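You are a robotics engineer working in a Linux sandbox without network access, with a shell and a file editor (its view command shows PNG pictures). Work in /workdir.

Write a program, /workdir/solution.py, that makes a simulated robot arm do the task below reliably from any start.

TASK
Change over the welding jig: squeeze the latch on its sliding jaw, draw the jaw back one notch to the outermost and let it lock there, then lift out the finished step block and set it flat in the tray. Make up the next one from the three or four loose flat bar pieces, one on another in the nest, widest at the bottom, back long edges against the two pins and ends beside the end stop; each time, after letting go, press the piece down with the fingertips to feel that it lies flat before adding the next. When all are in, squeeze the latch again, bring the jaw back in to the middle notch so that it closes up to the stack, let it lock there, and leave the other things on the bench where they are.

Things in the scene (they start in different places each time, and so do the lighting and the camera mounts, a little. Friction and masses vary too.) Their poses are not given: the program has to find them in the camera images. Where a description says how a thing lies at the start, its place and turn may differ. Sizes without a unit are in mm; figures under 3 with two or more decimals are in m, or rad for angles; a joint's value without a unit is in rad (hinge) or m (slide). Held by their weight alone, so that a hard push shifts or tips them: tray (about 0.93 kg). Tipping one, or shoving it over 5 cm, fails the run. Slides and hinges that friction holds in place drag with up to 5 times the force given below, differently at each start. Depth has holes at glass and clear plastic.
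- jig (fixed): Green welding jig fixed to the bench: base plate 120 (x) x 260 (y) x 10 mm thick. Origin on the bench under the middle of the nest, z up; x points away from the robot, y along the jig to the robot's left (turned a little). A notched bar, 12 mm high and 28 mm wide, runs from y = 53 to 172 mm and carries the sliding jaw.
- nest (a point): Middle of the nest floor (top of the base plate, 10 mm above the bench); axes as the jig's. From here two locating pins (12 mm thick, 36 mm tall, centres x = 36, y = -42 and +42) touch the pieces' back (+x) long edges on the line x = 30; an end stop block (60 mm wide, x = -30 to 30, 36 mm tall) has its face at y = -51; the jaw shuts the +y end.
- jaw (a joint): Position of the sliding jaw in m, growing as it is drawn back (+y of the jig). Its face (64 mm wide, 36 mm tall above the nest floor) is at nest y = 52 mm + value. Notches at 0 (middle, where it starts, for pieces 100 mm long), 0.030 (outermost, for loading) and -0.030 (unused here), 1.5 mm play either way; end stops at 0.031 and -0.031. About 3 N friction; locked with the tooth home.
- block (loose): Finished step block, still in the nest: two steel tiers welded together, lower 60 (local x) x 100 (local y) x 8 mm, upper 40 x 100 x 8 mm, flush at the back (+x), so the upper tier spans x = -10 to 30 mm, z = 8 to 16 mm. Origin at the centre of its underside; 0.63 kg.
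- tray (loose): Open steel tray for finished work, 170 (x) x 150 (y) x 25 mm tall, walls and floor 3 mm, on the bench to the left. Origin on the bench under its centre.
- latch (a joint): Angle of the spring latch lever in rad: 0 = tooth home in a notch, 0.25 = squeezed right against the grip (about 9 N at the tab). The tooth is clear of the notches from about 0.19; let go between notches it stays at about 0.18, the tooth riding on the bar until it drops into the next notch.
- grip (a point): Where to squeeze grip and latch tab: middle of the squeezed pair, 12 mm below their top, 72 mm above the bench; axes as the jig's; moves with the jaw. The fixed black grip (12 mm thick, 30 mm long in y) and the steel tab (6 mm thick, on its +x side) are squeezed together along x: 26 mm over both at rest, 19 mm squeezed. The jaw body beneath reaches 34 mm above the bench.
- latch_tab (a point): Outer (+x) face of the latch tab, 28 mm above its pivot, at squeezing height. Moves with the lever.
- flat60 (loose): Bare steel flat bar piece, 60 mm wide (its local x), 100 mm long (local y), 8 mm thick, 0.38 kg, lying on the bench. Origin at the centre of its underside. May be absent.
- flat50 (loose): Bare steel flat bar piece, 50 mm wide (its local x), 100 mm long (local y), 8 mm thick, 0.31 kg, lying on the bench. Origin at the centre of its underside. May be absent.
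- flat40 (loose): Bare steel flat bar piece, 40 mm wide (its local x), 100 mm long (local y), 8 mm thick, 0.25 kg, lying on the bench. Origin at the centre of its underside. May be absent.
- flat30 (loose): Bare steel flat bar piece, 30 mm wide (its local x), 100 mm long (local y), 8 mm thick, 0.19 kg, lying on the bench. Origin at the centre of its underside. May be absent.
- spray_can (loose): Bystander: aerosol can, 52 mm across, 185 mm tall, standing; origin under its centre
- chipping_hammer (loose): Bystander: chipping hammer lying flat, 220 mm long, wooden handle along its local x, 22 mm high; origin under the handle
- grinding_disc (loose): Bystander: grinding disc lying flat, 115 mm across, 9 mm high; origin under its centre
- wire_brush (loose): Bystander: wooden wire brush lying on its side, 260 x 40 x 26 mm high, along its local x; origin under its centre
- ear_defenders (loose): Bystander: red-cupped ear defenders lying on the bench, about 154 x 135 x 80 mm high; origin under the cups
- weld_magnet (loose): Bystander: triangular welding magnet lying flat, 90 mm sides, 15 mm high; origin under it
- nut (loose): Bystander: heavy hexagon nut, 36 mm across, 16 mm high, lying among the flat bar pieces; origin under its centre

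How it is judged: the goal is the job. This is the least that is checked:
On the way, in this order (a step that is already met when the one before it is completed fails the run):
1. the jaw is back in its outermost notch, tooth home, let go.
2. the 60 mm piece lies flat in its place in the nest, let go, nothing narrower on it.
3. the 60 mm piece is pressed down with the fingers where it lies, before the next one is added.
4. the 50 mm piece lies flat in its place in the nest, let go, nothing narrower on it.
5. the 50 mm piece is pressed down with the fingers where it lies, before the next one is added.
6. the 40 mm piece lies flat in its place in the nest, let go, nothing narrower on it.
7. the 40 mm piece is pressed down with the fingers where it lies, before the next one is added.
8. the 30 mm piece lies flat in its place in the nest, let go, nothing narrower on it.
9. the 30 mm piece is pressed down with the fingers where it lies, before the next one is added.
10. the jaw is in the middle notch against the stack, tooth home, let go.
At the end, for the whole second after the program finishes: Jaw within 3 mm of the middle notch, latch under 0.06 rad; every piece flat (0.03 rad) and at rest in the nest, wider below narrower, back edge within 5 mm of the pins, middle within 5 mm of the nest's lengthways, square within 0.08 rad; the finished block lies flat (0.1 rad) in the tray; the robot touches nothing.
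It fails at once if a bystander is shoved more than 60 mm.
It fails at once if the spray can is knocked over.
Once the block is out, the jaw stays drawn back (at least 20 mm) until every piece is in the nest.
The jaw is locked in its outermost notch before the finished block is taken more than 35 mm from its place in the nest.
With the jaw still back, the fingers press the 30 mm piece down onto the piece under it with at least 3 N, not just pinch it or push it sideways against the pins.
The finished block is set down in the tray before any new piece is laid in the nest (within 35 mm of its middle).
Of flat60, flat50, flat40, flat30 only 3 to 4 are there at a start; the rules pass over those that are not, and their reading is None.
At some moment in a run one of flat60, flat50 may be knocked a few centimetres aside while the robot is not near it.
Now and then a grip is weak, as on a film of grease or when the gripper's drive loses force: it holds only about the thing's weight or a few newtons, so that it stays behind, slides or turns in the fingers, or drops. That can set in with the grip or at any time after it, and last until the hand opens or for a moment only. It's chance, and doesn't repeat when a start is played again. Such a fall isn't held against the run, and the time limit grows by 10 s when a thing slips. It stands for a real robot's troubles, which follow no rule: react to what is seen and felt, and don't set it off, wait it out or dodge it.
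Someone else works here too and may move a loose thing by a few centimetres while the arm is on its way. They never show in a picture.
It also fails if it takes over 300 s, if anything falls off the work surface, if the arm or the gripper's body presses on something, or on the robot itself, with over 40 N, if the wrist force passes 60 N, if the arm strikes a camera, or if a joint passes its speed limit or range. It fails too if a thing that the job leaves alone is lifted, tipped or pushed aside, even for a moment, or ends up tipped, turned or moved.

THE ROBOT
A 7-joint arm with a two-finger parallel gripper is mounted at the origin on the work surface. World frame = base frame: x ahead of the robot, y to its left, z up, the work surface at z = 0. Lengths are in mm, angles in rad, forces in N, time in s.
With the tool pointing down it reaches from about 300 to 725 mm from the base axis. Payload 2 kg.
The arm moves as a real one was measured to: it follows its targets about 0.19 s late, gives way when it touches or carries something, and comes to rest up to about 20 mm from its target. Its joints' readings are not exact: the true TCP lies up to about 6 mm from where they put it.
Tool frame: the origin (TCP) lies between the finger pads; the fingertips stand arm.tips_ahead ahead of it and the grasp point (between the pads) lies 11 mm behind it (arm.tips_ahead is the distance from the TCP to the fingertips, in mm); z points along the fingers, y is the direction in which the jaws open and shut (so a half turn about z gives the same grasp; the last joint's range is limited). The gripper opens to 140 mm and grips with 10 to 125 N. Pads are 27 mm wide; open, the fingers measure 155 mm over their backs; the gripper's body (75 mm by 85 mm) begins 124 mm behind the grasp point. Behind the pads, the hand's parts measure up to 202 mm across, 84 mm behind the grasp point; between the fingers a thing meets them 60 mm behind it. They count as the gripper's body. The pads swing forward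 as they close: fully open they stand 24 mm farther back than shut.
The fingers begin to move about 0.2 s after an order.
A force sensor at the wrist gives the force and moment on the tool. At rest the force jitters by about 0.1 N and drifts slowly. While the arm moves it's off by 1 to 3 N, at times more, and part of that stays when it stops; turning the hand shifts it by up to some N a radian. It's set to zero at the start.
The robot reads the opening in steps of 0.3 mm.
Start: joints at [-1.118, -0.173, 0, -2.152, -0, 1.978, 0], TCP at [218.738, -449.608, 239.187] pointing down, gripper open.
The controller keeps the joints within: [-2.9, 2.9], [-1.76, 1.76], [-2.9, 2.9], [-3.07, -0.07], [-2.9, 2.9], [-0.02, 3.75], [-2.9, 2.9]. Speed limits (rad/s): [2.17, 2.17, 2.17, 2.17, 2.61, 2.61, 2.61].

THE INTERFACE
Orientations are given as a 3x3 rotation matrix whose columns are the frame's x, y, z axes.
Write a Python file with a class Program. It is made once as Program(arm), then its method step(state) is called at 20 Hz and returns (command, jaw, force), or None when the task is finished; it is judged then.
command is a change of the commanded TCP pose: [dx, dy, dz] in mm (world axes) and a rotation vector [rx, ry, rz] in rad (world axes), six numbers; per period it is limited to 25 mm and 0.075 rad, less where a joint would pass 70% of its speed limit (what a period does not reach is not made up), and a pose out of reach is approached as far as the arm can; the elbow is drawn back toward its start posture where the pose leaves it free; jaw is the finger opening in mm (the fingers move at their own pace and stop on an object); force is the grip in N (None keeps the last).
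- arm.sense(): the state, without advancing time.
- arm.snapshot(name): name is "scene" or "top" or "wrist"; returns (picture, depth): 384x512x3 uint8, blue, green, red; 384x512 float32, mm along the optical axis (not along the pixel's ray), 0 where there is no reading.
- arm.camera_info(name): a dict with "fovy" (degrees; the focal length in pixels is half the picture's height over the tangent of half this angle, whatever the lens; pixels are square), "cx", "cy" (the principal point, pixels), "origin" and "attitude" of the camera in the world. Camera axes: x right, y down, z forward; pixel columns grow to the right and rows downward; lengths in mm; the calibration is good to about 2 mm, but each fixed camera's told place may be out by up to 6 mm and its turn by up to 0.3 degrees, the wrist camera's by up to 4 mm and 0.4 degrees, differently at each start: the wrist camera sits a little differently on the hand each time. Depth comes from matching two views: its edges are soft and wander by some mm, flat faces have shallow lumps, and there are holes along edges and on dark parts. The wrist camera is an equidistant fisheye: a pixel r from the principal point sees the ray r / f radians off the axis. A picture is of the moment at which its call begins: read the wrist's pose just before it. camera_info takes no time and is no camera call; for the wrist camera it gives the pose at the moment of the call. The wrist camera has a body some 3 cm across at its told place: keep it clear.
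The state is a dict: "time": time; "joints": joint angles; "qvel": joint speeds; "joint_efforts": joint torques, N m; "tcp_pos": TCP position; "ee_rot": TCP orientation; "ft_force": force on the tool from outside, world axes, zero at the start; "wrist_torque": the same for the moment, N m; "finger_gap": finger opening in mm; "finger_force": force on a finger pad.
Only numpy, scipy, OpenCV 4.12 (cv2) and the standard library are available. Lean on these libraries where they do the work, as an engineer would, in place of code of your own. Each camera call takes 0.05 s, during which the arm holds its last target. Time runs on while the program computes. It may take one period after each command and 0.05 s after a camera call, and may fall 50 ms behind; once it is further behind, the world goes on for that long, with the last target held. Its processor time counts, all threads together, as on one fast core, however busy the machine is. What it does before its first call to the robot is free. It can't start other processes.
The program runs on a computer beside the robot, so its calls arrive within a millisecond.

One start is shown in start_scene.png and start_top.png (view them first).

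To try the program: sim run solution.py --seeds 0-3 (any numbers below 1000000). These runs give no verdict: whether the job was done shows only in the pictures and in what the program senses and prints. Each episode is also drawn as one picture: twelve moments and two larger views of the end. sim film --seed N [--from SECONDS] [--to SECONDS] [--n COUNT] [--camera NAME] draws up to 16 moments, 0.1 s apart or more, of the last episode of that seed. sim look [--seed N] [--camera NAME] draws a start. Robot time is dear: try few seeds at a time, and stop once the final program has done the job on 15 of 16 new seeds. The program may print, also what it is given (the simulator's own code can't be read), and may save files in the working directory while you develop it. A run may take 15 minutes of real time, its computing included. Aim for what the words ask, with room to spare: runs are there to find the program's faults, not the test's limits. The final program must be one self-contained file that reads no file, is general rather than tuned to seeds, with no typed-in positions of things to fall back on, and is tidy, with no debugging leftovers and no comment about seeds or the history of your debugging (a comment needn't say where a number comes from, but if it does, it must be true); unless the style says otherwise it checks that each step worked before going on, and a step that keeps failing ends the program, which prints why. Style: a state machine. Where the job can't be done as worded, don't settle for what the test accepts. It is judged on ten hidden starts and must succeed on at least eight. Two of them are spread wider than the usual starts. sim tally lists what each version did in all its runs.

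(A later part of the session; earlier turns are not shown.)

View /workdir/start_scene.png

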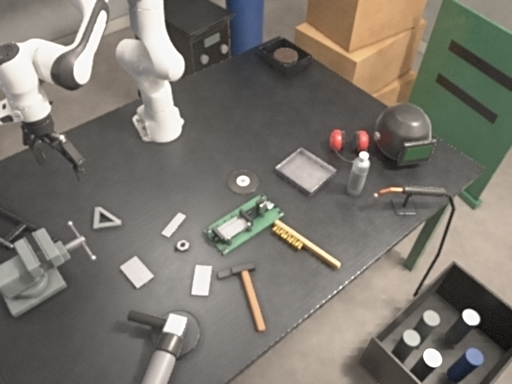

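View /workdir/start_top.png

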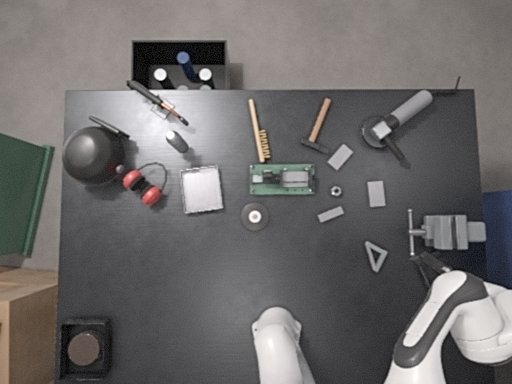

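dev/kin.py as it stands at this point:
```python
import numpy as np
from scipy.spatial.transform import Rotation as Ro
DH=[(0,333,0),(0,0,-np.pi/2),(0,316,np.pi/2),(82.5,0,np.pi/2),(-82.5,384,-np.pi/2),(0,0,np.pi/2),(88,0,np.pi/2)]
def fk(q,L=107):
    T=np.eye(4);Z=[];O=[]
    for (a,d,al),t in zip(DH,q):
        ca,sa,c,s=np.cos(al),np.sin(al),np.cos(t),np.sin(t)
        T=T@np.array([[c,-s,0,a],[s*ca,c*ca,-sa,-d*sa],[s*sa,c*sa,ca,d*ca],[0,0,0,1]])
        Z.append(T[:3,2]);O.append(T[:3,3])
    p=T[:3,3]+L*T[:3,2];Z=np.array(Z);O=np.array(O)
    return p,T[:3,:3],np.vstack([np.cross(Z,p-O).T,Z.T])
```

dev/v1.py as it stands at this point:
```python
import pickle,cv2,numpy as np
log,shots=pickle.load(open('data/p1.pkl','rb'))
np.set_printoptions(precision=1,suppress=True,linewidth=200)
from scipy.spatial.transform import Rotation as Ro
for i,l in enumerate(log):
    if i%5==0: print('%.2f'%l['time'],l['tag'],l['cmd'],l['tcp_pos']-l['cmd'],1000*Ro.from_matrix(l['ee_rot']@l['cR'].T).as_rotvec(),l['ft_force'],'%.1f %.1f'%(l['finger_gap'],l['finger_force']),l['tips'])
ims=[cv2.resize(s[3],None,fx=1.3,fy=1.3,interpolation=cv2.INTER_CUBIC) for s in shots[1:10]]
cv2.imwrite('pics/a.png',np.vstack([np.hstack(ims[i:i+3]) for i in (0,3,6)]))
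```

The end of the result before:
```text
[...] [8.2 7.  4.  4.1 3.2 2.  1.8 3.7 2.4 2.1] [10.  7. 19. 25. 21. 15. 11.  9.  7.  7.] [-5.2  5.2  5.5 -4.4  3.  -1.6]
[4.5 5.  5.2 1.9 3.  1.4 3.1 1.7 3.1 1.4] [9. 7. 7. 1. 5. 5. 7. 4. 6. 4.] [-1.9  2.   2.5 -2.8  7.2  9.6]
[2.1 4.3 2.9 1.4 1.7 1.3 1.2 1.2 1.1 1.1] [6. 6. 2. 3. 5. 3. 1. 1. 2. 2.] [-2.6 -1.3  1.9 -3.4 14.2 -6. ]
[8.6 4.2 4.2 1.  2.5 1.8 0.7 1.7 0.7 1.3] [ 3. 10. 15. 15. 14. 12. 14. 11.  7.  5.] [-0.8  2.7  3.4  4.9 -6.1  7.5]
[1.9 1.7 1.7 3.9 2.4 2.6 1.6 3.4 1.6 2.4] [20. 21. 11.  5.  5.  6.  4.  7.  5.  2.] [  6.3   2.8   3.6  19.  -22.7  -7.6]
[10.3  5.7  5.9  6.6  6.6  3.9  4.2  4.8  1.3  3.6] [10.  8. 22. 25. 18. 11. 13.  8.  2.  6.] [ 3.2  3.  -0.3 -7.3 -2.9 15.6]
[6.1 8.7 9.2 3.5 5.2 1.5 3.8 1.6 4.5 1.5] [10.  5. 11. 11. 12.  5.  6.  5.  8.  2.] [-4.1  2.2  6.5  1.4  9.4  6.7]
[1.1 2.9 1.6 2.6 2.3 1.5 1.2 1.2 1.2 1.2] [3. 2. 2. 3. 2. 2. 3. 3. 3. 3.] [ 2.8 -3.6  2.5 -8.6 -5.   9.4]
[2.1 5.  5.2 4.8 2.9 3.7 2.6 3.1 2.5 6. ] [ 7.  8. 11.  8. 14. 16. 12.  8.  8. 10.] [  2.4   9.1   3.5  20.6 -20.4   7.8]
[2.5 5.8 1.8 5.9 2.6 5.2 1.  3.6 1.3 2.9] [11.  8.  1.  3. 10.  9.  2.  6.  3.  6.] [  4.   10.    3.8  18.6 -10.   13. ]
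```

```bash
cd /workdir; cat > dev/id3.py <<'E'
import pickle,sys;sys.path.insert(0,'dev')
from kin import *
from scipy.optimize import least_squares
np.set_printoptions(precision=3,suppress=True,linewidth=200)
log,shots=pickle.load(open('data/p1.pkl','rb'))
L=342.87
def greg(q):
    def U(q):
        T=np.eye(4);o=[]
        for (a,d,al),t in zip(DH,q):
            ca,sa,c,s=np.cos(al),np.sin(al),np.cos(t),np.sin(t)
            T=T@np.array([[c,-s,0,a/1e3],[s*ca,c*ca,-sa,-d*sa/1e3],[s*sa,c*sa,ca,d*ca/1e3],[0,0,0,1]]);o+=list(T[2,:2])
        return np.array(o)
    return np.array([(U(q+1e-5*e)-U(q-1e-5*e))/2e-5 for e in np.eye(7)])
idx=[i for i in range(6,len(log)-3) if log[i]['finger_force']==0]
Js=[];G=[];DX={D:[] for D in(1,2,3)}
for i in idx:
    l=log[i];p,R,J=fk(l['joints'],L);J[:3]/=1e3;Js.append(J);G.append(greg(l['joints']))
    for D in DX:
        c=log[i-D];DX[D].append(np.r_[(c['cmd']-p)/1e3,Ro.from_matrix(c['cR']@R.T).as_rotvec()])
Js=np.array(Js);G=np.array(G);T=np.array([log[i]['joint_efforts'] for i in idx]);V=np.array([log[i]['qvel'] for i in idx])
# friction from efforts at low speed
rows=[];y=[]
for k in range(len(idx)):
    if abs(V[k]).max()<.2:
        for j in range(7):
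            if abs(V[k,j])>.01: rows.append(np.r_[G[k,j],np.eye(7)[j]*np.sign(V[k,j])]);y.append(T[k,j])
rows=np.array(rows);c=np.linalg.lstsq(rows,y,rcond=1e-6)[0];print('fric',c[14:],np.std(rows@c-y))
slow=abs(V).max(1)<.25
for D in DX:
    dx=np.array(DX[D])[slow];J=Js[slow];v=V[slow]
    def res(x):
        Kq=np.array([40,30,50,25,35,25,10])*x[0];Kx=np.repeat(x[1:3],3);Dq=np.array([4,6,5,5,3,2,1])*x[3];Dx=np.repeat(x[4:6],3)
        w=Kx*dx-Dx*np.einsum('nij,nj->ni',J,v)
        t=T[slow]-G[slow]@x[6:]-np.einsum('nij,ni->nj',J,w)+Dq*v
        return ((np.einsum('nij,nj->ni',J,t/Kq)-dx)*[1,1,1,.3,.3,.3]).ravel()*1e3
    r=least_squares(res,np.r_[1,500,15,1,37,2,c[:14]]);print(D,r.x[:6],np.std(r.fun))
tau=T-G@r.x[6:]
for j in range(7):
    for sg in (1,-1):
        m=(sg*V[:,j]>.01)&(abs(V).max(1)<.25);print(j+1,sg,m.sum(),np.percentile(tau[m,j],[20,50,80]) if m.any() else '')
E
python3 dev/id3.py
```

```text
fric [0.857 0.995 0.848 0.822 2.759 0.631 0.319] 0.2422706236923294
1 [   8.628 -166.233  -39.539    8.736  -48.75    -5.299] 2.3694301219944123
2 [   9.082 -180.506  -40.694    8.145  -51.013   -4.634] 2.1829107611401444
3 [   9.795 -218.535  -44.422    7.538  -55.103   -4.127] 2.039432209424739
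1 1 183 [0.812 0.879 0.974]
1 -1 62 [-0.898 -0.872 -0.715]
2 1 205 [0.409 0.566 0.706]
2 -1 91 [-1.682 -1.492 -0.833]
3 1 103 [1.562 1.626 1.758]
3 -1 198 [-2.26  -1.837 -1.721]
4 1 52 [-0.755 -0.69  -0.175]
4 -1 92 [-2.446 -2.275 -2.024]
5 1 82 [2.387 3.782 3.979]
5 -1 0 
6 1 147 [2.015 2.053 2.1  ]
6 -1 47 [0.88  0.941 0.974]
7 1 60 [0.294 0.318 0.354]
7 -1 78 [-0.345 -0.315 -0.277]
```

```bash
cd /workdir; cat > dev/model.py <<'E'
import pickle,sys;sys.path.insert(0,'dev')
from kin import *
np.set_printoptions(precision=1,suppress=True,linewidth=200)
L=342.87;q0=np.array([-1.118,-0.173,0,-2.152,0,1.978,0])
class Arm:
    def __init__(s,kx=750,kr=15,f=(.87,1.0,.85,.8,.8,.57,.32),delay=1,Lk=L,nr=.02):
        s.q=q0.copy();s.qc=q0.copy();s.v=np.zeros(7);s.kx=np.repeat([kx,kr],3);s.f=np.array(f);s.buf=[q0.copy()]*delay;s.Lk=Lk;s.nr=nr
    def step(s,cp,cR):
        for k in range(2):
            p,R,J=fk(s.qc,L);e=np.r_[cp-p,Ro.from_matrix(cR@R.T).as_rotvec()];Ji=np.linalg.pinv(J)
            n=(np.eye(7)-Ji@J)[:,2];s.qc=s.qc+Ji@e-(k==0)*s.nr*n/n[2]*s.qc[2]
        s.buf.append(s.qc.copy());qc=s.buf.pop(0)
        p,R,J=fk(s.q,s.Lk);J[:3]/=1e3
        K=np.diag([40,30,50,25,35,25,10.])+J.T@(s.kx[:,None]*J);D=np.diag([4,6,5,5,3,2,1.])+J.T@(np.repeat([37,2],3)[:,None]*J)
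        M=np.diag([.3,.3,.3,.2,.1,.1,.08])+J[:3].T@J[:3]*3;h=.0125
        A=M/h+D+K*h
        for k in range(4):
            b=M@s.v/h+K@(qc-s.q);v=s.v.copy()
            for it in range(8):
                for j in range(7):
                    r=b[j]-A[j]@v+A[j,j]*v[j];v[j]=np.sign(r)*max(abs(r)-s.f[j],0)/A[j,j]
            s.v=v;s.q=s.q+h*v
        return fk(s.q,L)[:2]
if __name__=='__main__':
  from multiprocessing import Pool
  log,shots=pickle.load(open('data/p1.pkl','rb'))
  def ev(kw):
    a=Arm(**kw);E=[]
    for i in range(790):
        p,R=a.step(log[i]['cmd'],log[i]['cR'])
        if log[i+1]['time']-log[i]['time']>.07: p,R=a.step(log[i]['cmd'],log[i]['cR'])
        E.append(np.r_[p-log[i+1]['tcp_pos'],1e3*Ro.from_matrix(R@log[i+1]['ee_rot'].T).as_rotvec()])
    return kw,np.sqrt(np.mean(np.square(E),0))
  for r in Pool(4).map(ev,[dict(kx=kx,Lk=Lk,delay=d) for kx in(400,750) for Lk in(107,L) for d in (0,1,2)]):print(*r)
E
OMP_NUM_THREADS=1 python3 dev/model.py
```

```text
{'kx': 400, 'Lk': 107, 'delay': 0} [ 5.3  6.2  2.7  4.9  9.2 30.6]
{'kx': 400, 'Lk': 107, 'delay': 1} [ 3.6  3.3  2.6  4.7  9.2 14. ]
{'kx': 400, 'Lk': 107, 'delay': 2} [2.9 2.2 2.7 4.6 9.2 3.3]
{'kx': 400, 'Lk': 342.87, 'delay': 0} [ 6.7  6.9  3.   6.6 13.9 30.4]
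{'kx': 400, 'Lk': 342.87, 'delay': 1} [ 5.2  4.4  2.9  6.5 13.8 13.9]
{'kx': 400, 'Lk': 342.87, 'delay': 2} [ 4.5  3.4  3.   6.5 13.8  4. ]
{'kx': 750, 'Lk': 107, 'delay': 0} [ 7.7  9.4  2.9  6.  10.1 30.9]
{'kx': 750, 'Lk': 107, 'delay': 1} [ 5.7  6.4  2.4  5.8 10.  14.3]
{'kx': 750, 'Lk': 107, 'delay': 2} [4.1 3.6 2.1 5.6 9.9 3.4]
{'kx': 750, 'Lk': 342.87, 'delay': 0} [ 8.7  9.7  2.9  8.3 15.8 30.6]
{'kx': 750, 'Lk': 342.87, 'delay': 1} [ 6.9  6.8  2.4  8.2 15.7 14.1]
{'kx': 750, 'Lk': 342.87, 'delay': 2} [ 5.5  4.4  2.1  8.1 15.6  4.1]
```

```bash
cd /workdir; cat > dev/fit.py <<'E'
import sys;sys.path.insert(0,'dev')
from model import *
from multiprocessing import Pool
from scipy.optimize import least_squares
np.set_printoptions(precision=2)
log,shots=pickle.load(open('data/p1.pkl','rb'))
def ev(x):
    a=Arm(kx=x[0]*500,kr=x[1]*15,f=x[2:9],delay=2,Lk=x[9]*107,nr=x[10]*.02);E=[]
    for i in range(790):
        p,R=a.step(log[i]['cmd'],log[i]['cR'])
        if log[i+1]['time']-log[i]['time']>.07: p,R=a.step(log[i]['cmd'],log[i]['cR'])
        E.append(np.r_[p-log[i+1]['tcp_pos'],3e2*Ro.from_matrix(R@log[i+1]['ee_rot'].T).as_rotvec()])
    return np.ravel(E)
P=Pool(4)
def jac(x):
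    r=P.map(ev,[x]+[x+.02*e for e in np.eye(len(x))]);return (np.array(r[1:])-r[0]).T/.02
r=least_squares(ev,np.r_[.9,1,.87,1,.85,.8,.8,.57,.32,1,1],jac,max_nfev=10,bounds=(0,5));print(r.x,np.sqrt((r.fun.reshape(-1,6)**2).mean(0)))
E
time OMP_NUM_THREADS=1 python3 dev/fit.py
```

```text
[0.96 1.05 0.68 1.08 0.57 0.79 0.77 0.94 0.33 0.35 0.84] [1.07 1.78 2.67 1.1  1.33 0.58]

real	0m26.884s
user	1m20.426s
sys	0m0.108s
```

```bash
cd /workdir; cat > dev/tune.py <<'E'
import sys;sys.path.insert(0,'dev')
from model import *
from multiprocessing import Pool
from collections import deque
np.set_printoptions(precision=2)
def Rz(y): c,s=np.cos(y),np.sin(y); return np.array([[c,s,0],[s,-c,0],[0,0,-1.]])
F=np.array([.75,1.05,.65,.8,.77,.85,.32])
mv=[([560,0,220],-1.57,2.5),([560,-250,120],-.8,1.4),([560,-250,20],-.8,1.2),([560,-250,24],-.8,.3),([560,-250,50],-.8,.5),([480,60,50],-1.57,1.6),([580,60,50],-1.57,1.2),([580,52,46],-1.57,.5),([586,52,46],-1.57,.6),([586,52,66],-1.57,.5),([586,52,130],-1.57,.8)]
p,R,_=fk(q0,L);ref=[];W=[];y=-1.118
for P,Y,T in mv:
    n=int(T*20)
    for i in range(1,n+1):
        t=i/n;a=t*t*(3-2*t);ref.append((p+a*(P-p),Rz(y+a*(Y-y))));W.append(.5 if np.linalg.norm(P-p)<110 else 0)
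    p,y=np.array(P,float),Y
    for i in range(24): ref.append((p,Rz(y)));W.append(1. if i>5 else .3)
W=np.array(W)
def run(x,kw):
    kp,ki,kh,a,fr,vs,cl=x
    arm=Arm(delay=2,Lk=40,nr=.017,**kw);p,R,_=fk(arm.q,L);h=np.zeros(7);I=np.zeros(6);H=deque([(p,R)]*5,5);E=[]
    for rp,rR in ref:
        d=np.r_[rp-H[-1][0],Ro.from_matrix(rR@H[-1][1].T).as_rotvec()];H.append((rp,rR))
        e=np.r_[H[0][0]-p,Ro.from_matrix(H[0][1]@R.T).as_rotvec()];E.append(e)
        J=fk(arm.q,L)[2];Jw=fk(arm.q,40)[2];Jw[:3]/=1e3
        K=np.diag([40,30,50,25,35,25,10.])+Jw.T@(np.repeat([480,15.5],3)[:,None]*Jw)
        S=np.array([1e-3]*3+[1]*3);Ji=np.linalg.pinv(J*S[:,None])*S
        h=np.clip(h+Ji@d*a+kh*(Ji@e),-1,1)
        sp=max(np.linalg.norm(H[-1][0]-H[0][0])/.2,1e-9);g=1/(1+(sp/vs)**2)
        ec=e*min(1,cl/(np.linalg.norm(e[:3])+1e-9))
        I=I*(1-.2*(1-g))+g*ki*.05*ec
        u=J@np.linalg.solve(K,F*fr*h)+I+kp*ec
        p,R=arm.step(rp+u[:3],Ro.from_rotvec(u[3:]).as_matrix()@rR)
    E=np.array(E);return np.linalg.norm(E[:,:3],axis=1),np.linalg.norm(E[:,3:],axis=1)*1e3
KW=[dict(kx=480,f=(.68,1.08,.57,.79,.77,.94,.33)),dict(kx=420,f=(.9,1.3,.85,1.,.9,.7,.35)),dict(kx=600,f=(.55,.75,.6,.65,.6,.57,.3))]
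def ev(x):
    c=0
    for kw in KW:
        a,b=run(x,kw);c+=(W*(a+.05*b)).sum()/W.sum()
    return c/3
if __name__=='__main__':
    P=Pool(4);rng=np.random.default_rng(0);m=np.log([.4,3,100,600,.8,100,6]);s=np.array([.7,.5,1,.8,.2,.8,.4])
    print(ev([.5,3.5,0,0,0,1e4,4]))
    for it in range(7):
        X=m+s*rng.normal(size=(32,7));c=np.array(P.map(ev,np.exp(X)));o=np.argsort(c)[:7];m=X[o].mean(0);s=.5*s+.5*X[o].std(0);print(c[o[0]],np.exp(m))
    for kw in KW:
        a,b=run(np.exp(m),kw);print(a[::4].round(1))
E
time OMP_NUM_THREADS=1 python3 dev/tune.py
```

```text
3.5543335438013997
1.4268153981935614 [  0.33   1.96  59.26 853.96   0.74  41.11   6.52]
1.5065259053631876 [  0.32   2.01  74.63 755.87   0.75  32.15   7.06]
1.419254573723731 [  0.33   2.02  76.3  826.25   0.79  18.82   6.51]
1.3861809072632358 [  0.43   2.11  54.68 910.72   0.76  11.14   5.96]
1.3471688991091877 [  0.53   1.94  62.85 776.63   0.74  12.15   6.61]
1.3182804081204067 [  0.67   1.94  48.44 835.3    0.72  10.92   6.8 ]
1.2766310886151548 [  0.79   2.5   43.15 804.61   0.71  11.28   6.85]
[0.  0.4 4.8 3.8 3.5 3.7 2.7 4.5 8.6 6.7 7.5 6.7 3.  2.5 1.6 1.3 1.9 1.2 1.1 0.4 2.5 5.  4.  5.5 7.  4.7 2.9 1.1 0.5 0.6 0.5 0.3 0.6 2.4 3.4 2.3 2.9 2.3 1.5 1.  0.6 0.6 0.4 0.4 0.4 1.1 2.1 1.4 0.8
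 0.9 0.5 0.5 0.3 3.5 1.8 2.2 1.8 1.4 0.2 0.  0.1 2.1 7.2 7.  5.7 3.5 1.8 0.7 0.9 1.3 1.2 0.2 0.3 0.8 0.4 2.8 4.7 4.8 4.3 3.3 0.4 1.6 1.3 1.1 1.  0.9 0.9 1.  1.5 2.1 1.  0.9 0.8 0.6 0.5 0.4 1.9 1.1
 1.6 0.9 0.9 0.7 0.5 0.5 0.7 3.3 1.9 1.6 1.3 1.3 1.1 0.6 0.1 3.9 4.3 1.9 1.8 1.2 0.7 0.6 0.4 0.2]
[ 0.   0.6  7.2  7.5  7.1  7.   5.9  6.1 11.  10.6  9.9  8.7  5.3  3.5  1.2  0.6  1.9  0.5  0.7  0.7  2.4  6.9  7.   6.4  8.4  6.9  3.1  1.1  0.4  1.4  0.7  0.3  0.4  3.1  5.   2.9  3.8  2.7  1.3
  0.8  0.6  0.4  0.3  0.2  0.3  1.8  1.3  0.5  0.5  0.5  0.4  0.4  0.5  5.4  1.1  2.   2.   1.8  0.5  0.4  0.3  4.  10.5 11.9 12.1  9.3  5.4  2.4  1.6  1.7  1.   1.2  0.5  0.3  0.6  3.6  8.6  8.
  7.7  6.   2.4  0.8  0.6  0.3  0.3  0.1  0.2  0.8  2.   1.1  0.3  0.3  0.3  0.3  0.4  0.3  2.1  3.1  1.2  0.7  0.3  0.3  0.4  0.3  0.5  4.9  1.7  1.6  1.5  1.5  1.5  1.1  0.2  4.7  6.5  2.   1.7
  0.9  0.6  0.5  0.5  0.4]
[0.  0.1 2.2 2.6 2.1 1.5 0.3 2.2 3.2 2.2 4.2 2.7 3.2 1.5 1.5 1.4 0.9 2.6 2.6 2.1 1.1 1.6 1.2 3.2 2.7 2.  0.8 1.8 1.7 1.7 1.  1.4 2.2 1.6 1.6 1.4 1.  0.9 0.8 1.  1.  0.8 0.6 0.7 0.3 1.4 1.  0.9 1.
 0.9 0.4 0.5 0.6 1.8 1.5 2.  0.8 0.7 1.2 0.8 0.8 1.8 5.9 5.2 3.7 2.9 1.3 0.6 0.6 1.  0.4 0.3 0.3 0.5 0.3 1.1 4.  3.8 3.5 2.6 0.6 1.3 1.3 0.9 2.  2.1 2.1 1.1 0.6 1.  1.  0.6 0.6 0.6 0.6 0.2 1.8 1.5
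 1.1 0.9 0.9 0.2 1.2 1.2 0.7 0.7 0.7 1.8 1.3 0.6 0.5 1.2 0.6 2.  1.3 0.6 0.3 1.3 1.3 0.6 0.7 0.7]

real	1m54.412s
user	7m19.363s
sys	0m0.096s
```

```bash
cd /workdir; cat > dev/part1.py <<'E'
"""Change over the welding jig: jaw back, block to the tray, stack the bars, jaw in.

Lengths are in mm, angles in rad, forces in N.  The file has three parts:
perception, the arm servo, and the state machine (class Program).
"""
from collections import Counter, deque
from dataclasses import dataclass

import cv2
import numpy as np
from scipy import ndimage
from scipy.spatial.transform import Rotation

cv2.setNumThreads(1)

PERIOD = 0.05
UP = np.array([0.0, 0.0, 1.0])

# Parts and jig.  Jig coordinates are counted from the middle of the nest.
BAR_WIDTHS = (60, 50, 40, 30)
BAR_LENGTH, BAR_THICKNESS = 100.0, 8.0
BLOCK_WIDTH, BLOCK_TOP_WIDTH, BLOCK_THICKNESS = 60, 40, 16.0
PLATE_WIDTH, PLATE_LENGTH, PLATE_TOP = 120.0, 260.0, 10.0
PLATE_MIDDLE_Y = 60.0
PIN_LINE_X, END_STOP_Y = 30.0, -51.0
LATCH_TOP, SQUEEZE_HEIGHT = 84.0, 72.0
LATCH_AT_REST, LATCH_SQUEEZED = 26.0, 19.0
OUTER_NOTCH, MIDDLE_NOTCH = 30.0, 0.0
TRAY_SIZE, TRAY_FLOOR, TRAY_RIM = (170.0, 150.0), 3.0, 25.0

# Hand and arm.
PAD_HALF_WIDTH, FINGER_THICKNESS = 13.5, 7.5
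CAMERA_SIDE = 83.0          # the wrist camera sits this far along -x of the tool
REACH = (310.0, 720.0)


# ------------------------------------------------------------------ geometry

def heading(yaw):
    return np.array([np.cos(yaw), np.sin(yaw)])


def turn(yaw):
    """2x2 rotation; `points @ turn(yaw)` expresses points in the turned frame."""
    c, s = np.cos(yaw), np.sin(yaw)
    return np.array([[c, -s], [s, c]])


def wrap(angle, period=np.pi):
    return (angle + period / 2) % period - period / 2


def tool_down(yaw):
    """Tool orientation pointing straight down with its x axis at `yaw`."""
    c, s = np.cos(yaw), np.sin(yaw)
    return np.array([[c, s, 0.0], [s, -c, 0.0], [0.0, 0.0, -1.0]])


def pad_retreat(gap):
    """How far the pads stand back from their shut position (they swing on 100 mm links)."""
    return 99.9 - np.sqrt(100.0 ** 2 - (gap / 2 - 5.0) ** 2)


def fit_plane(points, bands):
    """Coefficients of z = a x + b y + c, refitted to the points within each band in turn."""
    points = points.astype(float)
    design = np.c_[points[:, :2], np.ones(len(points))]
    keep = np.ones(len(points), bool)
    for band in (*bands, np.inf):
        plane = np.linalg.lstsq(design[keep], points[keep, 2], rcond=None)[0]
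        keep = np.abs(design @ plane - points[:, 2]) < band
    return plane


def fit_rectangle(outline):
    """Centre, direction of the long side and (length, width) of a partly ragged outline."""
    centre, size, angle = cv2.minAreaRect(outline.astype(np.float32))
    centre, half, yaw = np.array(centre), np.array(size) / 2, np.radians(angle)
    if half[0] < half[1]:
        half, yaw = half[::-1].copy(), yaw + np.pi / 2
    for band in (6.0, 4.0, 2.5, 2.0):
        local = (outline - centre) @ turn(yaw)
        rows, misses = [np.eye(5) * 0.1], [np.zeros(5)]
        for axis in (0, 1):
            across, along = local[:, axis], local[:, 1 - axis]
            on = (np.abs(np.abs(across) - half[axis]) < band) & (np.abs(along) < half[1 - axis] - 4)
            side = np.sign(across[on])
            row = np.zeros((len(side), 5))
            row[:, axis], row[:, 2 + axis], row[:, 4] = 1.0, side, along[on] * (2 * axis - 1)
            rows.append(row)
            misses.append(across[on] - side * half[axis])
        change = np.linalg.lstsq(np.vstack(rows), np.concatenate(misses), rcond=None)[0]
        centre, half, yaw = centre + turn(yaw) @ change[:2], half + change[2:4], yaw + change[4]
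    return centre, yaw, 2 * half


def disc(diameter):
    return cv2.getStructuringElement(cv2.MORPH_ELLIPSE, (diameter, diameter))


def outline_pixels(mask):
    """Rows and columns of the outer contours of a mask."""
    contours, _ = cv2.findContours(mask.astype(np.uint8), cv2.RETR_EXTERNAL, cv2.CHAIN_APPROX_NONE)
    pixels = np.vstack(contours)[:, 0]
    return pixels[:, 1], pixels[:, 0]


@dataclass
class Frame:
    """A place and a turn on the bench."""
    origin: np.ndarray
    yaw: float

    def to_world(self, x, y):
        return self.origin + turn(self.yaw) @ (x, y)

    def to_local(self, points):
        return (points[..., :2] - self.origin) @ turn(self.yaw)


@dataclass
class Face:
    """A rectangular top face: centre (z above the bench), turn of its long side, size, slope."""
    centre: np.ndarray
    yaw: float
    width: float
    slope: np.ndarray

    @property
    def tilt(self):
        return np.arctan(np.linalg.norm(self.slope))

    def height_at(self, xy):
        return self.centre[2] + (xy - self.centre[:2]) @ self.slope


# ---------------------------------------------------------------- perception

class Camera:
    """Pixel rays of one camera and, for the wrist, the correction of its told mounting."""

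    def __init__(self, arm, name):
        self.arm, self.name = arm, name
        self.on_wrist = name == "wrist"
        info = arm.camera_info(name)
        self.focal = 192.0 / np.tan(np.radians(info["fovy"]) / 2)
        self.principal = np.array([info["cx"], info["cy"]])
        rows, columns = np.mgrid[:384, :512]
        offsets = (np.dstack([columns, rows]) - self.principal) / self.focal
        if self.on_wrist:
            angle = np.linalg.norm(offsets, axis=2, keepdims=True) + 1e-9
            offsets *= np.tan(angle) / angle
        self.rays = np.dstack([offsets, np.ones(rows.shape)]).astype(np.float32)
        self.mount_shift, self.mount_turn = np.zeros(3), np.zeros(3)

    def shoot(self):
        state, info = self.arm.sense(), self.arm.camera_info(self.name)
        return (state, info, *self.arm.snapshot(self.name))

    def look(self):
        return View(self, self.shoot())


class View:
    """One picture as a point cloud whose z is the height above the bench."""

    def __init__(self, camera, shot):
        state, info, self.picture, depth = shot
        self.camera = camera
        self.tcp, self.tool = state["tcp_pos"], state["ee_rot"]
        self.origin = info["origin"] + self.tool @ camera.mount_shift
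        self.attitude = Rotation.from_rotvec(self.tool @ camera.mount_turn).as_matrix() @ info["attitude"]
        self.rays = cv2.transform(camera.rays, self.attitude)

        known = (depth > 0).astype(np.float32)
        weight = cv2.blur(known, (5, 5))
        depth = np.where(depth > 0, depth, cv2.blur(depth, (5, 5)) / np.maximum(weight, 1e-3))
        depth = cv2.medianBlur(depth.astype(np.float32), 3)
        self.points = self.rays * depth[..., None] + self.origin.astype(np.float32)
        self.valid = (weight > 0.7) | ((known > 0) & (weight > 0.4))
        self.in_tool = None
        if camera.on_wrist:
            self.in_tool = cv2.transform(self.points - self.tcp.astype(np.float32), self.tool.T)
            self.measured = self.valid.copy()
            hand = self.valid & (self.in_tool[..., 2] < 16)
            self.valid &= cv2.dilate(hand.astype(np.uint8), disc(9)) == 0

        sample = self.points[::4, ::4][self.valid[::4, ::4]]
        sample = sample[np.abs(sample[:, 2]) < 25]
        sample = sample[np.abs(sample[:, 2] - np.percentile(sample[:, 2], 30)) < 7]
        self.bench = fit_plane(sample, (4.0, 2.5) if camera.on_wrist else (8.0, 6.0))
        self.points[..., 2] -= self.bench_at(self.points[..., :2]).astype(np.float32)
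        self.height = self.points[..., 2]
        blue, green, red = cv2.split(cv2.GaussianBlur(self.picture, (3, 3), 0).astype(np.float32))
        self.gray = (blue + green + red) / 3
        self.greenness = (green - (blue + red) / 2) / (self.gray + 20)

    def bench_at(self, xy):
        """Height of the bench in the arm's own coordinates."""
        return xy[..., 0] * self.bench[0] + xy[..., 1] * self.bench[1] + self.bench[2]

    def on_plane(self, pixels, plane):
        """Where the rays of these pixels meet a plane given above the bench."""
        a, b, c = np.add(plane, self.bench)
        normal, rays = np.array([-a, -b, 1.0]), self.rays[pixels]
        return (self.origin + rays * ((c - self.origin @ normal) / (rays @ normal))[:, None])[:, :2]

    def height_seen_toward(self, xy, height):
        """Height of whatever the wrist camera sees toward these points; NaN where hidden."""
        local = (np.c_[xy, height + self.bench_at(xy)] - self.origin) @ self.attitude
        radius = np.linalg.norm(local[:, :2], axis=1) + 1e-9
        scale = self.camera.focal * np.arctan2(radius, local[:, 2]) / radius
        columns, rows = (local[:, :2] * scale[:, None] + self.camera.principal).T
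        seen = np.where(self.valid, self.height, np.float32(np.nan))
        return ndimage.map_coordinates(seen, [rows, columns], order=0, cval=np.nan)

    def cloud(self, step=2):
        return self.points[::step, ::step][self.valid[::step, ::step]]


def find_jig(view):
    """The jig's frame from the outline of its green plate, or None."""
    green = view.valid & (view.greenness > 0.09) & (np.abs(view.height - PLATE_TOP) < 9)
    green = cv2.morphologyEx(green.astype(np.uint8), cv2.MORPH_OPEN, disc(3))
    if green.sum() < 200:
        return None
    middle = np.median(view.points[green > 0][:, :2], axis=0)
    near = np.linalg.norm(view.points[..., :2] - middle, axis=2) < 0.75 * PLATE_LENGTH
    green[~near] = 0
    paint = np.median(view.greenness[green > 0])
    surround = np.median(view.greenness[near & view.valid & (np.abs(view.height) < 3)])
    green = (view.greenness > (paint + surround) / 2) & (cv2.dilate(green, disc(7)) > 0)
    centre, yaw, size = fit_rectangle(view.on_plane(outline_pixels(green), (0, 0, PLATE_TOP)))
    if np.abs(size - (PLATE_LENGTH, PLATE_WIDTH)).max() > (7 if view.camera.on_wrist else 25):
        return None
    yaw = wrap(yaw - np.pi / 2)
    return Frame(centre - turn(yaw) @ (0, PLATE_MIDDLE_Y), yaw)


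def find_latch(view, jig):
    """Middle (jig x, y) of the grip and tab seen from above, and their width over both, or None."""
    local = jig.to_local(view.points)
    top = (view.valid & (np.abs(view.height - LATCH_TOP) < 9)
           & (np.abs(local - (0, 120)) < (50, 70)).all(axis=2))
    if top.sum() < 200:
        return None
    x, y = jig.to_local(view.on_plane(top, (0, 0, LATCH_TOP))).T
    inner, outer = np.percentile(x, (1.5, 98.5))
    on_grip = x < inner + 9
    return np.array([(inner + outer) / 2, np.percentile(y[on_grip], (4, 96)).mean()]), outer - inner


def find_faces(view, near, radius):
    """All bar-sized rectangular steel faces, flat or leaning, within `radius` of a place."""
    height = cv2.GaussianBlur(view.height, (0, 0), 1.0)
    pixel = (view.origin[2] - 20) / view.camera.focal
    steepness = cv2.magnitude(cv2.Sobel(height, cv2.CV_32F, 1, 0), cv2.Sobel(height, cv2.CV_32F, 0, 1)) / (8 * pixel)
    usable = view.valid & (view.greenness < 0.09) & (height > 3.0) & (height < 95)
    faces = []
    for limit in (0.45, 1.1):
        smooth = (usable & (steepness < limit)).astype(np.uint8)
        inset = cv2.distanceTransform(cv2.morphologyEx(smooth, cv2.MORPH_CLOSE, disc(3)), cv2.DIST_L2, 3)
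        count, labels, boxes, _ = cv2.connectedComponentsWithStats((inset * pixel > 6).astype(np.uint8))
        for label in range(1, count):
            left, top, columns, rows, area = boxes[label]
            if not 200 < area * pixel ** 2 < 9000:
                continue
            margin = int(45 / pixel)
            window = np.s_[max(top - margin, 0):top + rows + margin, max(left - margin, 0):left + columns + margin]
            core = labels[window] == label
            place = np.median(view.points[window][core][:, :2], axis=0)
            if np.linalg.norm(place - near) > radius or any(np.linalg.norm(place - f.centre[:2]) < 8 for f in faces):
                continue
            face = grow_face(view, window, core, usable[window], height[window], pixel)
            if face is not None:
                faces.append(face)
    return faces


def grow_face(view, window, core, usable, height, pixel):
    """Grow a smooth patch to the edges of its plane; a Face if that has the size of a bar."""
    points, gray = view.points[window], view.gray[window]
    plane = fit_plane(points[core][::3], (2.0, 1.2))
    above = height - points[..., :2] @ plane[:2] - plane[2]
    region = usable & (above > -4.0) & (above < 2.2) & (gray > 0.4 * np.median(gray[core]))
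    region = cv2.morphologyEx(region.astype(np.uint8), cv2.MORPH_CLOSE, disc(3))
    region = cv2.morphologyEx(region, cv2.MORPH_OPEN, disc(int(7 / pixel) * 2 + 1))
    labels = cv2.connectedComponents(region)[1]
    label = np.bincount(labels[core]).argmax()
    if label == 0:
        return None
    rows, columns = outline_pixels(labels == label)
    outline = view.on_plane((rows + window[0].start, columns + window[1].start), plane)
    slope = plane[:2]
    stretch = np.eye(2) + np.outer(slope, slope) / (1 + np.sqrt(1 + slope @ slope))
    flattened = outline @ stretch
    centre, yaw, size = fit_rectangle(flattened)
    length, width = size + pixel
    filled = cv2.contourArea(flattened.astype(np.float32)) / np.prod(size)
    if abs(length - BAR_LENGTH) > 8 or not 24 < width < 65 or not 0.85 < filled < 1.12:
        return None
    centre, along = np.linalg.solve(stretch, centre), np.linalg.solve(stretch, heading(yaw))
    return Face(np.r_[centre, centre @ slope + plane[2]], np.arctan2(along[1], along[0]), width, slope)


def bar_size(face):
    return min(BAR_WIDTHS, key=lambda width: abs(width - face.width))


def block_from_face(view, face):
    """The step block's full-width outline if this face is its upper tier, else None."""
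    if bar_size(face) != BLOCK_TOP_WIDTH:
        return None
    across = heading(face.yaw + np.pi / 2)
    line = face.centre[:2] + np.outer(np.linspace(-30, 30, 13), heading(face.yaw))
    support = []
    for side in (1, -1):
        step = line + side * 31 * across
        level = face.height_at(step) - BAR_THICKNESS
        support.append(np.mean(np.abs(view.height_seen_toward(step, level) - level) < 3.5))
    if max(support) < 0.5:
        return None
    centre = face.centre[:2] + (10 if support[0] > support[1] else -10) * across
    return Face(np.r_[centre, face.height_at(centre)], face.yaw, BLOCK_WIDTH, face.slope)


def still_there(view, face):
    """False if what can be seen of a face is no longer at its height."""
    along, across = np.meshgrid(np.linspace(-44, 44, 12), np.linspace(-1, 1, 5) * (face.width / 2 - 5))
    xy = face.centre[:2] + np.c_[along.ravel(), across.ravel()] @ turn(face.yaw).T
    miss = view.height_seen_toward(xy, face.height_at(xy)) - face.height_at(xy)
    return np.sum(np.abs(miss) > 5) <= 3 and np.sum(np.abs(miss) <= 5) >= 10


def spot_bars(view):
    """Places of bright, low, bar-sized patches in the top camera's picture."""
    gray = view.gray
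    contrast = gray - cv2.morphologyEx(cv2.GaussianBlur(gray, (0, 0), 1.5), cv2.MORPH_OPEN, np.ones((27, 27)))
    bright = (contrast > 25) & (view.greenness < 0.09) & view.valid & (np.abs(view.height - 8) < 14)
    count, labels, boxes, _ = cv2.connectedComponentsWithStats(
        cv2.morphologyEx(bright.astype(np.uint8), cv2.MORPH_OPEN, disc(5)))
    places = []
    for label in range(1, count):
        if not 80 < boxes[label, cv2.CC_STAT_AREA] < 700:
            continue
        patch = labels == label
        centre, size, _ = cv2.minAreaRect(view.on_plane(patch, (0, 0, BAR_THICKNESS)).astype(np.float32))
        if (abs(max(size) - BAR_LENGTH) < 18 and 20 < min(size) < 75 and 3 < np.median(view.height[patch]) < 14
                and np.linalg.norm(centre) < REACH[1] + 60):
            places.append(np.array(centre))
    return places


def find_tray(cloud, near, radius, cell):
    """The tray's frame, by matching its raised rim against the heights around a place, or None."""
    span = int((radius + 135) / cell)
    index = np.round((cloud[:, :2] - near) / cell).astype(int) + span
    inside = ((index >= 0) & (index <= 2 * span)).all(axis=1)
    heights = np.full((2 * span + 1,) * 2, -np.inf, np.float32)
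    np.maximum.at(heights, tuple(index[inside].T), cloud[inside, 2])
    raised = np.where(np.isfinite(heights), np.clip((heights - 8) / 5, -1, 1), 0).astype(np.float32)
    half = int(130 / cell)
    grid = np.moveaxis(np.mgrid[-half:half + 1, -half:half + 1], 0, -1) * cell
    best, tray = 0.0, None
    for yaw in np.radians(np.arange(-90, 90, 3)):
        outside = (np.abs(grid @ turn(yaw)) - np.divide(TRAY_SIZE, 2) + 1.5).max(axis=2)
        rim, beside = np.exp(-(outside / 3.5) ** 2), np.exp(-((np.abs(outside) - 13) / 3.5) ** 2)
        template = (rim / rim.sum() - beside / beside.sum()).astype(np.float32)
        _, score, _, (column, row) = cv2.minMaxLoc(cv2.matchTemplate(raised, template, cv2.TM_CCORR))
        if score > best:
            best, tray = score, Frame(near + (np.array([row, column]) + half - span) * cell, yaw)
    return tray if best > 0.45 else None


def held_pose(view, width):
    """Offset along the tool's x, depth of the top below the TCP and tilt of a held part, or None."""
    points = view.in_tool[view.measured]
    points = points[(np.abs(points[:, 1]) < min(width / 2 - 5, 9)) & (np.abs(points[:, 0] + 55) < 55)
                    & (np.abs(points[:, 2]) < 45)]
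    close = points[np.abs(points[:, 0] + 12) < 10]
    if len(close) < 80:
        return None
    plane = fit_plane(close, (2.0,))
    for band in (3.0, 2.5):
        on_top = points[np.abs(points[:, 2] - points[:, :2] @ plane[:2] - plane[2]) < band]
        if len(on_top) < 80:
            return None
        end = np.percentile(on_top[:, 0], 1)
        plane = fit_plane(on_top[on_top[:, 0] > end + 4], (1.5,))
    return end + BAR_LENGTH / 2, plane[2], np.arctan(np.linalg.norm(plane[:2]))


class HeightMap:
    """Heights of what stands on the bench, kept up to date from every picture."""
    CELL, CORNER, SHAPE = 5.0, np.array([200.0, -750.0]), (140, 300)
    HIGHEST = 205.0             # anything taller in the top picture is the arm itself

    def __init__(self):
        self.heights = np.zeros(self.SHAPE, np.float32)
        self.places = np.moveaxis(np.indices(self.SHAPE), 0, -1) * self.CELL + self.CORNER

    def update(self, cloud):
        index = np.round((cloud[:, :2] - self.CORNER) / self.CELL).astype(int)
        inside = ((index >= 0) & (index < self.SHAPE)).all(axis=1) & (cloud[:, 2] < self.HIGHEST)
        fresh = np.full(self.SHAPE, -np.inf, np.float32)
        np.maximum.at(fresh, tuple(index[inside].T), cloud[inside, 2])
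        self.heights = np.where(np.isfinite(fresh), fresh, self.heights)

    def highest(self, path, radius):
        """The greatest height within `radius` of a polyline."""
        swept = np.zeros(self.SHAPE, np.uint8)
        cells = np.round((np.array(path) - self.CORNER) / self.CELL).astype(np.int32)[:, ::-1]
        cv2.polylines(swept, [np.vstack([cells, cells[-1:]])], False, 1, int(2 * radius / self.CELL))
        return float(self.heights[swept > 0].max(initial=0.0))

    def tall_points(self):
        tall = self.heights > 50
        return np.c_[self.places[tall], self.heights[tall]]

    def free_place(self, near):
        """The reachable place nearest to `near` with empty bench all around it."""
        empty = np.abs(cv2.medianBlur(self.heights, 5)) < 5.5
        room = cv2.distanceTransform(empty.astype(np.uint8), cv2.DIST_L2, 3) * self.CELL
        reach = np.linalg.norm(self.places, axis=2)
        cost = np.linalg.norm(self.places - near, axis=2) + 30 * np.maximum(95 - room, 0)
        cost[(reach < REACH[0] + 30) | (reach > REACH[1] - 40)] = np.inf
        return self.places[np.unravel_index(cost.argmin(), self.SHAPE)]


# ------------------------------------------------------------ grasp planning

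@dataclass
class Grasp:
    place: np.ndarray
    yaw: float
    level: float            # height of the lowest edge of the part between the pads
    span: float             # size of the part between the pads
    opening: float


def box_distance(x, y, half_x, inner_y, outer_y):
    """Distance of each point from the two boxes |x| < half_x, inner_y < |y| < outer_y; negative inside."""
    y = np.abs(y)
    return np.maximum(np.abs(x) - half_x, np.maximum(y - outer_y, inner_y - y))


def body_clearance(points, grasp):
    """Room around the finger links and the gripper's body."""
    x, y = Frame(grasp.place, grasp.yaw).to_local(points).T
    above = points[:, 2] - grasp.level
    links = box_distance(x, y, 22, -np.inf, grasp.opening / 2 + 42)[above > 52]
    body = box_distance(x, y, 45, -np.inf, 70)[above > 130]
    return min(links.min(initial=99), body.min(initial=99))


def finger_clearance(points, grasp):
    """Room around the strips that the two fingers sweep as they come down and close."""
    points = points[points[:, 2] > grasp.level + 3.5]
    x, y = Frame(grasp.place, grasp.yaw).to_local(points).T
    room = box_distance(x, y, PAD_HALF_WIDTH, -np.inf, grasp.opening / 2 + FINGER_THICKNESS)
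    return np.sort(np.r_[room, [99] * 4])[3]


def surroundings(view, face):
    """The points near a part that are not the part itself."""
    points = view.cloud()
    local = np.abs(Frame(face.centre[:2], face.yaw).to_local(points))
    own = ((local < (BAR_LENGTH / 2 + 3.5, face.width / 2 + 3.5)).all(axis=1)
           & (points[:, 2] < face.height_at(points[:, :2]) + 5))
    return points[~own & (local.max(axis=1) < 110) & (points[:, 2] > 3)]


def plan_grasp(points, tall_points, face, width, thickness):
    """The grasp with room for the fingers that is closest to straight across the middle, or None."""
    options = [(0.0, width, offset, 0.0) for offset in (0, 8, -8, 16, -16, 28, -28, 38, -38)]
    options += [(np.pi / 2, BAR_LENGTH, offset, 4.0) for offset in (0, width / 4, -width / 4)]
    best, chosen = -np.inf, None
    for extra_turn, span, offset, penalty in options:
        yaw = face.yaw + extra_turn
        place = face.centre[:2] + offset * heading(yaw)
        edges = place + np.outer((1, -1), heading(yaw + np.pi / 2)) * span / 2
        bottom = max(face.height_at(edges).min() - thickness, 0.0)
        for margin, raised in ((9, 0), (6.5, 0), (4.5, 0), (6.5, 2.5), (4.5, 2.5)):
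            grasp = Grasp(place, yaw, bottom + raised, span, span + 2 * margin)
            room = min(finger_clearance(points, grasp), body_clearance(tall_points, grasp))
            score = min(room, margin, 7) + 0.1 * margin - 0.1 * abs(offset) - raised - penalty
            if room > 1.5 and score > best:
                best, chosen = score, grasp
    return chosen
E
cat > dev/t1.py <<'E'
import sys,pickle,glob,time;sys.path.insert(0,'dev')
from part1 import *
np.set_printoptions(precision=2,suppress=True,linewidth=200)
class A:
    def __init__(s,i):s.i=i
    def camera_info(s,n):return s.i
for f in sorted(glob.glob('data/s0_*')):
    d=pickle.load(open(f,'rb'));t=time.time()
    v=View(Camera(A(d['top'][0]),'top'),(d['st'],*d['top']));j=find_jig(v);b=spot_bars(v);t1=time.time()
    tr=find_tray(v.cloud(1),np.array([500.,300]),300,5.)
    print(j,np.array(b).round().tolist(),tr,t1-t,time.time()-t1)
    v=View(Camera(A(d['wrist'][0]),'wrist'),(d['st'],*d['wrist']));print('   ',find_faces(v,np.zeros(2),2000))
log,shots=pickle.load(open('data/p1.pkl','rb'))
for n,*s in shots[1:]:
    t=time.time();v=View(Camera(A(s[1]),'wrist'),s);j=find_jig(v);print(n,v.bench*[1e3,1e3,1],j,time.time()-t)
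    t=time.time();fs=find_faces(v,np.zeros(2),2000);print('   t',time.time()-t,find_tray(v.cloud(),np.array([550.,350]),70,3.))
    for f in fs:print('   ',f,block_from_face(v,f) is not None, j and (j.to_local(f.centre),wrap(f.yaw-j.yaw-np.pi/2)))
    if j:
        print('    latch',find_latch(v,j))
        for y in(42,-42):
            l=j.to_local(v.on_plane(np.ones((384,512),bool),(0,0,46))).reshape(384,512,2)
            m=(np.linalg.norm(l-(36,y),axis=2)<9)&(v.height>38)
            if m.sum()>20:
                m&=v.gray>.75*np.percentile(v.gray[m],90);print('    pin',l[m].mean(0),m.sum())
E
python3 dev/t1.py
```

```text
Frame(origin=array([639.91, -88.2 ]), yaw=np.float64(-0.048779624248540765)) [[615.0, -291.0], [502.0, -427.0], [498.0, -248.0]] Frame(origin=array([460., 435.]), yaw=np.float64(0.0)) 0.03365826606750488 0.03212881088256836
    [Face(centre=array([ 607.95, -296.13,    8.1 ]), yaw=np.float64(2.4306971376100455), width=np.float64(40.75672070277791), slope=array([-0.  , -0.01])), Face(centre=array([ 495.06, -431.2 ,    7.98]), yaw=np.float64(-3.135864501301439), width=np.float64(57.478669634558635), slope=array([-0., -0.])), Face(centre=array([ 491.1 , -253.2 ,    7.94]), yaw=np.float64(2.0189017551361266), width=np.float64(30.57601881655806), slope=array([0.01, 0.01]))]
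Frame(origin=array([600.86,  48.59]), yaw=np.float64(-0.0595078540529439)) [[493.0, -162.0], [476.0, -344.0], [390.0, -220.0], [12.0, 725.0], [-121.0, 722.0]] Frame(origin=array([565., 355.]), yaw=np.float64(0.05235987755982989)) 0.02197742462158203 0.029881000518798828
    [Face(centre=array([ 383.38, -228.04,    7.8 ]), yaw=np.float64(1.5059231610695727), width=np.float64(31.771157550925565), slope=array([-0.06,  0.  ])), Face(centre=array([ 487.38, -172.75,    8.09]), yaw=np.float64(0.05533118410062304), width=np.float64(61.832396640988264), slope=array([-0., -0.])), Face(centre=array([ 469.28, -355.46,    8.06]), yaw=np.float64(0.16247913255473534), width=np.float64(49.403429831244374), slope=array([ 0.  , -0.01]))]
Frame(origin=array([511.36, 119.22]), yaw=np.float64(0.08252079358956177)) [[534.0, -177.0], [519.0, -366.0], [317.0, -294.0]] Frame(origin=array([470., 445.]), yaw=np.float64(0.0)) 0.01971912384033203 0.030304431915283203
    [Face(centre=array([ 530.13, -197.25,    8.06]), yaw=np.float64(2.111403781754913), width=np.float64(64.0605848550517), slope=array([ 0., -0.])), Face(centre=array([ 313.54, -311.99,    7.86]), yaw=np.float64(0.7685901089523021), width=np.float64(30.136684592628917), slope=array([ 0.01, -0.01])), Face(centre=array([ 513.32, -384.8 ,    8.  ]), yaw=np.float64(0.11599148195903093), width=np.float64(48.48640981128831), slope=array([ 0.  , -0.01]))]
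Frame(origin=array([475.52, -91.34]), yaw=np.float64(-0.21596949113568842)) [[603.0, -170.0], [557.0, -368.0], [403.0, -266.0], [357.0, -414.0], [196.0, -313.0]] Frame(origin=array([435., 325.]), yaw=np.float64(-0.15707963267948966)) 0.021059274673461914 0.029734134674072266
    [Face(centre=array([ 395.35, -277.21,    7.9 ]), yaw=np.float64(1.0803355677860509), width=np.float64(50.99197885392897), slope=array([-0.02,  0.01])), Face(centre=array([ 347.02, -424.96,    7.68]), yaw=np.float64(2.8537768568751347), width=np.float64(40.42695281532199), slope=array([ 0., -0.])), Face(centre=array([ 548.27, -380.43,    7.56]), yaw=np.float64(1.8075670586090082), width=np.float64(32.85962728371738), slope=array([-0.02,  0.  ]))]
Frame(origin=array([573.45,  91.45]), yaw=np.float64(-0.18550001050638887)) [[529.0, -219.0], [496.0, -474.0], [426.0, -76.0], [413.0, -316.0], [4.0, 723.0]] Frame(origin=array([415., 300.]), yaw=np.float64(-0.05235987755982989)) 0.021596908569335938 0.03045654296875
    [Face(centre=array([422.51, -83.94,   8.14]), yaw=np.float64(0.8216254073846004), width=np.float64(29.217739413642374), slope=array([-0.02,  0.01])), Face(centre=array([ 526.5 , -225.66,    7.94]), yaw=np.float64(2.1578195110496976), width=np.float64(41.3219529951487), slope=array([-0.01,  0.01])), Face(centre=array([ 410.48, -320.4 ,    8.05]), yaw=np.float64(1.369727233477254), width=np.float64(51.50612542012871), slope=array([ 0., -0.]))]
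Frame(origin=array([460.78,  51.35]), yaw=np.float64(0.06617234741824207)) [[613.0, -102.0], [499.0, -247.0], [498.0, -365.0], [405.0, -136.0]] Frame(origin=array([395., 335.]), yaw=np.float64(0.10471975511965978)) 0.019657373428344727 0.029798269271850586
    [Face(centre=array([ 402.64, -143.11,    7.91]), yaw=np.float64(-3.141142604665285), width=np.float64(40.853395713423346), slope=array([ 0.01, -0.02])), Face(centre=array([ 498.8 , -254.48,    8.01]), yaw=np.float64(0.1276753051079047), width=np.float64(60.565158028315174), slope=array([-0.01, -0.  ])), Face(centre=array([ 498.11, -373.64,    8.01]), yaw=np.float64(0.7983898763336512), width=np.float64(31.62761680991441), slope=array([-0.01,  0.01]))]
a [-2.07 -7.36  2.71] None 0.04314756393432617
   t 0.00816655158996582 Frame(origin=array([559., 347.]), yaw=np.float64(0.05235987755982989))
    Face(centre=array([606.85,  45.33,  25.99]), yaw=np.float64(1.5149246883559024), width=np.float64(39.01431893773766), slope=array([-0.01, -0.  ])) True None
b [-2.54 -7.73  2.99] None 0.021680593490600586
   t 0.013862848281860352 None
    Face(centre=array([606.94,  46.82,  25.96]), yaw=np.float64(1.5202538176978506), width=np.float64(40.20207563369842), slope=array([-0.,  0.])) True None
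b0 [-2.59 -7.71  3.06] None 0.02464604377746582
   t 0.014019966125488281 None
b70 [-2.53 -7.71  3.03] None 0.02123546600341797
   t 0.011742830276489258 None
    Face(centre=array([606.9 ,  46.87,  26.  ]), yaw=np.float64(1.522450905087641), width=np.float64(39.8699663346023), slope=array([-0.,  0.])) True None
c [-1.89 -6.65  3.1 ] Frame(origin=array([599.18,  40.17]), yaw=np.float64(-0.054380511774635876)) 0.021422147750854492
   t 0.009318828582763672 Frame(origin=array([559., 347.]), yaw=np.float64(0.05235987755982989))
    Face(centre=array([607.14,  45.22,  26.02]), yaw=np.float64(1.5184550354114004), width=np.float64(40.02174053663272), slope=array([0., 0.])) True (array([7.67, 5.48]), np.float64(0.0020392203911396845))
    latch (array([ 12.31, 123.08]), np.float64(25.00331089208041))
    pin [36.65 48.08] 38
    pin [ 35.7  -35.19] 23
d [  7.43 -10.37  -1.86] Frame(origin=array([603.35,  41.92]), yaw=np.float64(-0.05281829309472097)) 0.02633833885192871
   t 0.01446533203125 Frame(origin=array([565., 350.]), yaw=np.float64(0.05235987755982989))
    Face(centre=array([ 497.  , -167.28,    8.37]), yaw=np.float64(3.0909841367834803), width=np.float64(60.74546300772468), slope=array([-0.,  0.])) False (array([ -95.16, -214.52]), np.float64(-1.5685865505064882))
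    latch (array([ 10.34, 118.42]), np.float64(27.01525021156919))
    pin [36.34 43.96] 180
    pin [ 35.94 -34.78] 22
e [11.91 -2.5  -5.67] Frame(origin=array([601.56,  46.71]), yaw=np.float64(-0.061654708166391625)) 0.028316020965576172
   t 0.011449098587036133 None
    Face(centre=array([610.32,  55.37,  26.09]), yaw=np.float64(1.524650696204621), width=np.float64(39.95660310090684), slope=array([ 0.01, -0.  ])) True (array([8.2 , 9.18]), np.float64(0.01550907757611597))
    latch (array([ 11.44, 121.38]), np.float64(25.153222137844704))
    pin [35.52 49.18] 31
    pin [ 35.65 -34.72] 21
f [11.02 -3.91 -5.4 ] Frame(origin=array([601.4 ,  45.79]), yaw=np.float64(-0.047768190349431805)) 0.021250009536743164
   t 0.011474609375 None
    Face(centre=array([609.72,  56.47,  26.05]), yaw=np.float64(1.5155806680199748), width=np.float64(39.21454701843104), slope=array([-0.01, -0.  ])) True (array([ 7.81, 11.06]), np.float64(-0.007447468425489934))
    Face(centre=array([567.37, 186.34,  10.11]), yaw=np.float64(1.458505634571846), width=np.float64(34.687239949280716), slope=array([-0.01,  0.  ])) False (array([-40.7 , 138.77]), np.float64(-0.06452250187361885))
    latch (array([ 12.71, 121.66]), np.float64(24.763902542861274))
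    pin [35.62 49.21] 25
    pin [ 35.38 -34.82] 31
g0 [  3.79 -10.08  -1.83] None 0.020840883255004883
   t 0.014656543731689453 None
    Face(centre=array([ 390.47, -224.19,    7.92]), yaw=np.float64(1.5176816881096737), width=np.float64(30.558431275627587), slope=array([-0.01, -0.  ])) False None
    Face(centre=array([ 476.86, -349.59,    8.04]), yaw=np.float64(0.16023766572296858), width=np.float64(52.31310861472796), slope=array([-0.  ,  0.01])) False None
g40 [ 3.8  -9.86 -1.67] None 0.014692068099975586
   t 0.0026869773864746094 None
g70 [ 3.81 -9.93 -1.68] None 0.02069234848022461
   t 0.014581918716430664 None
    Face(centre=array([ 390.34, -223.96,    8.02]), yaw=np.float64(1.5089300218101611), width=np.float64(30.436918183249475), slope=array([-0.01, -0.  ])) False None
g100 [ 3.68 -9.85 -1.61] None 0.014580726623535156
   t 0.0024023056030273438 None
```

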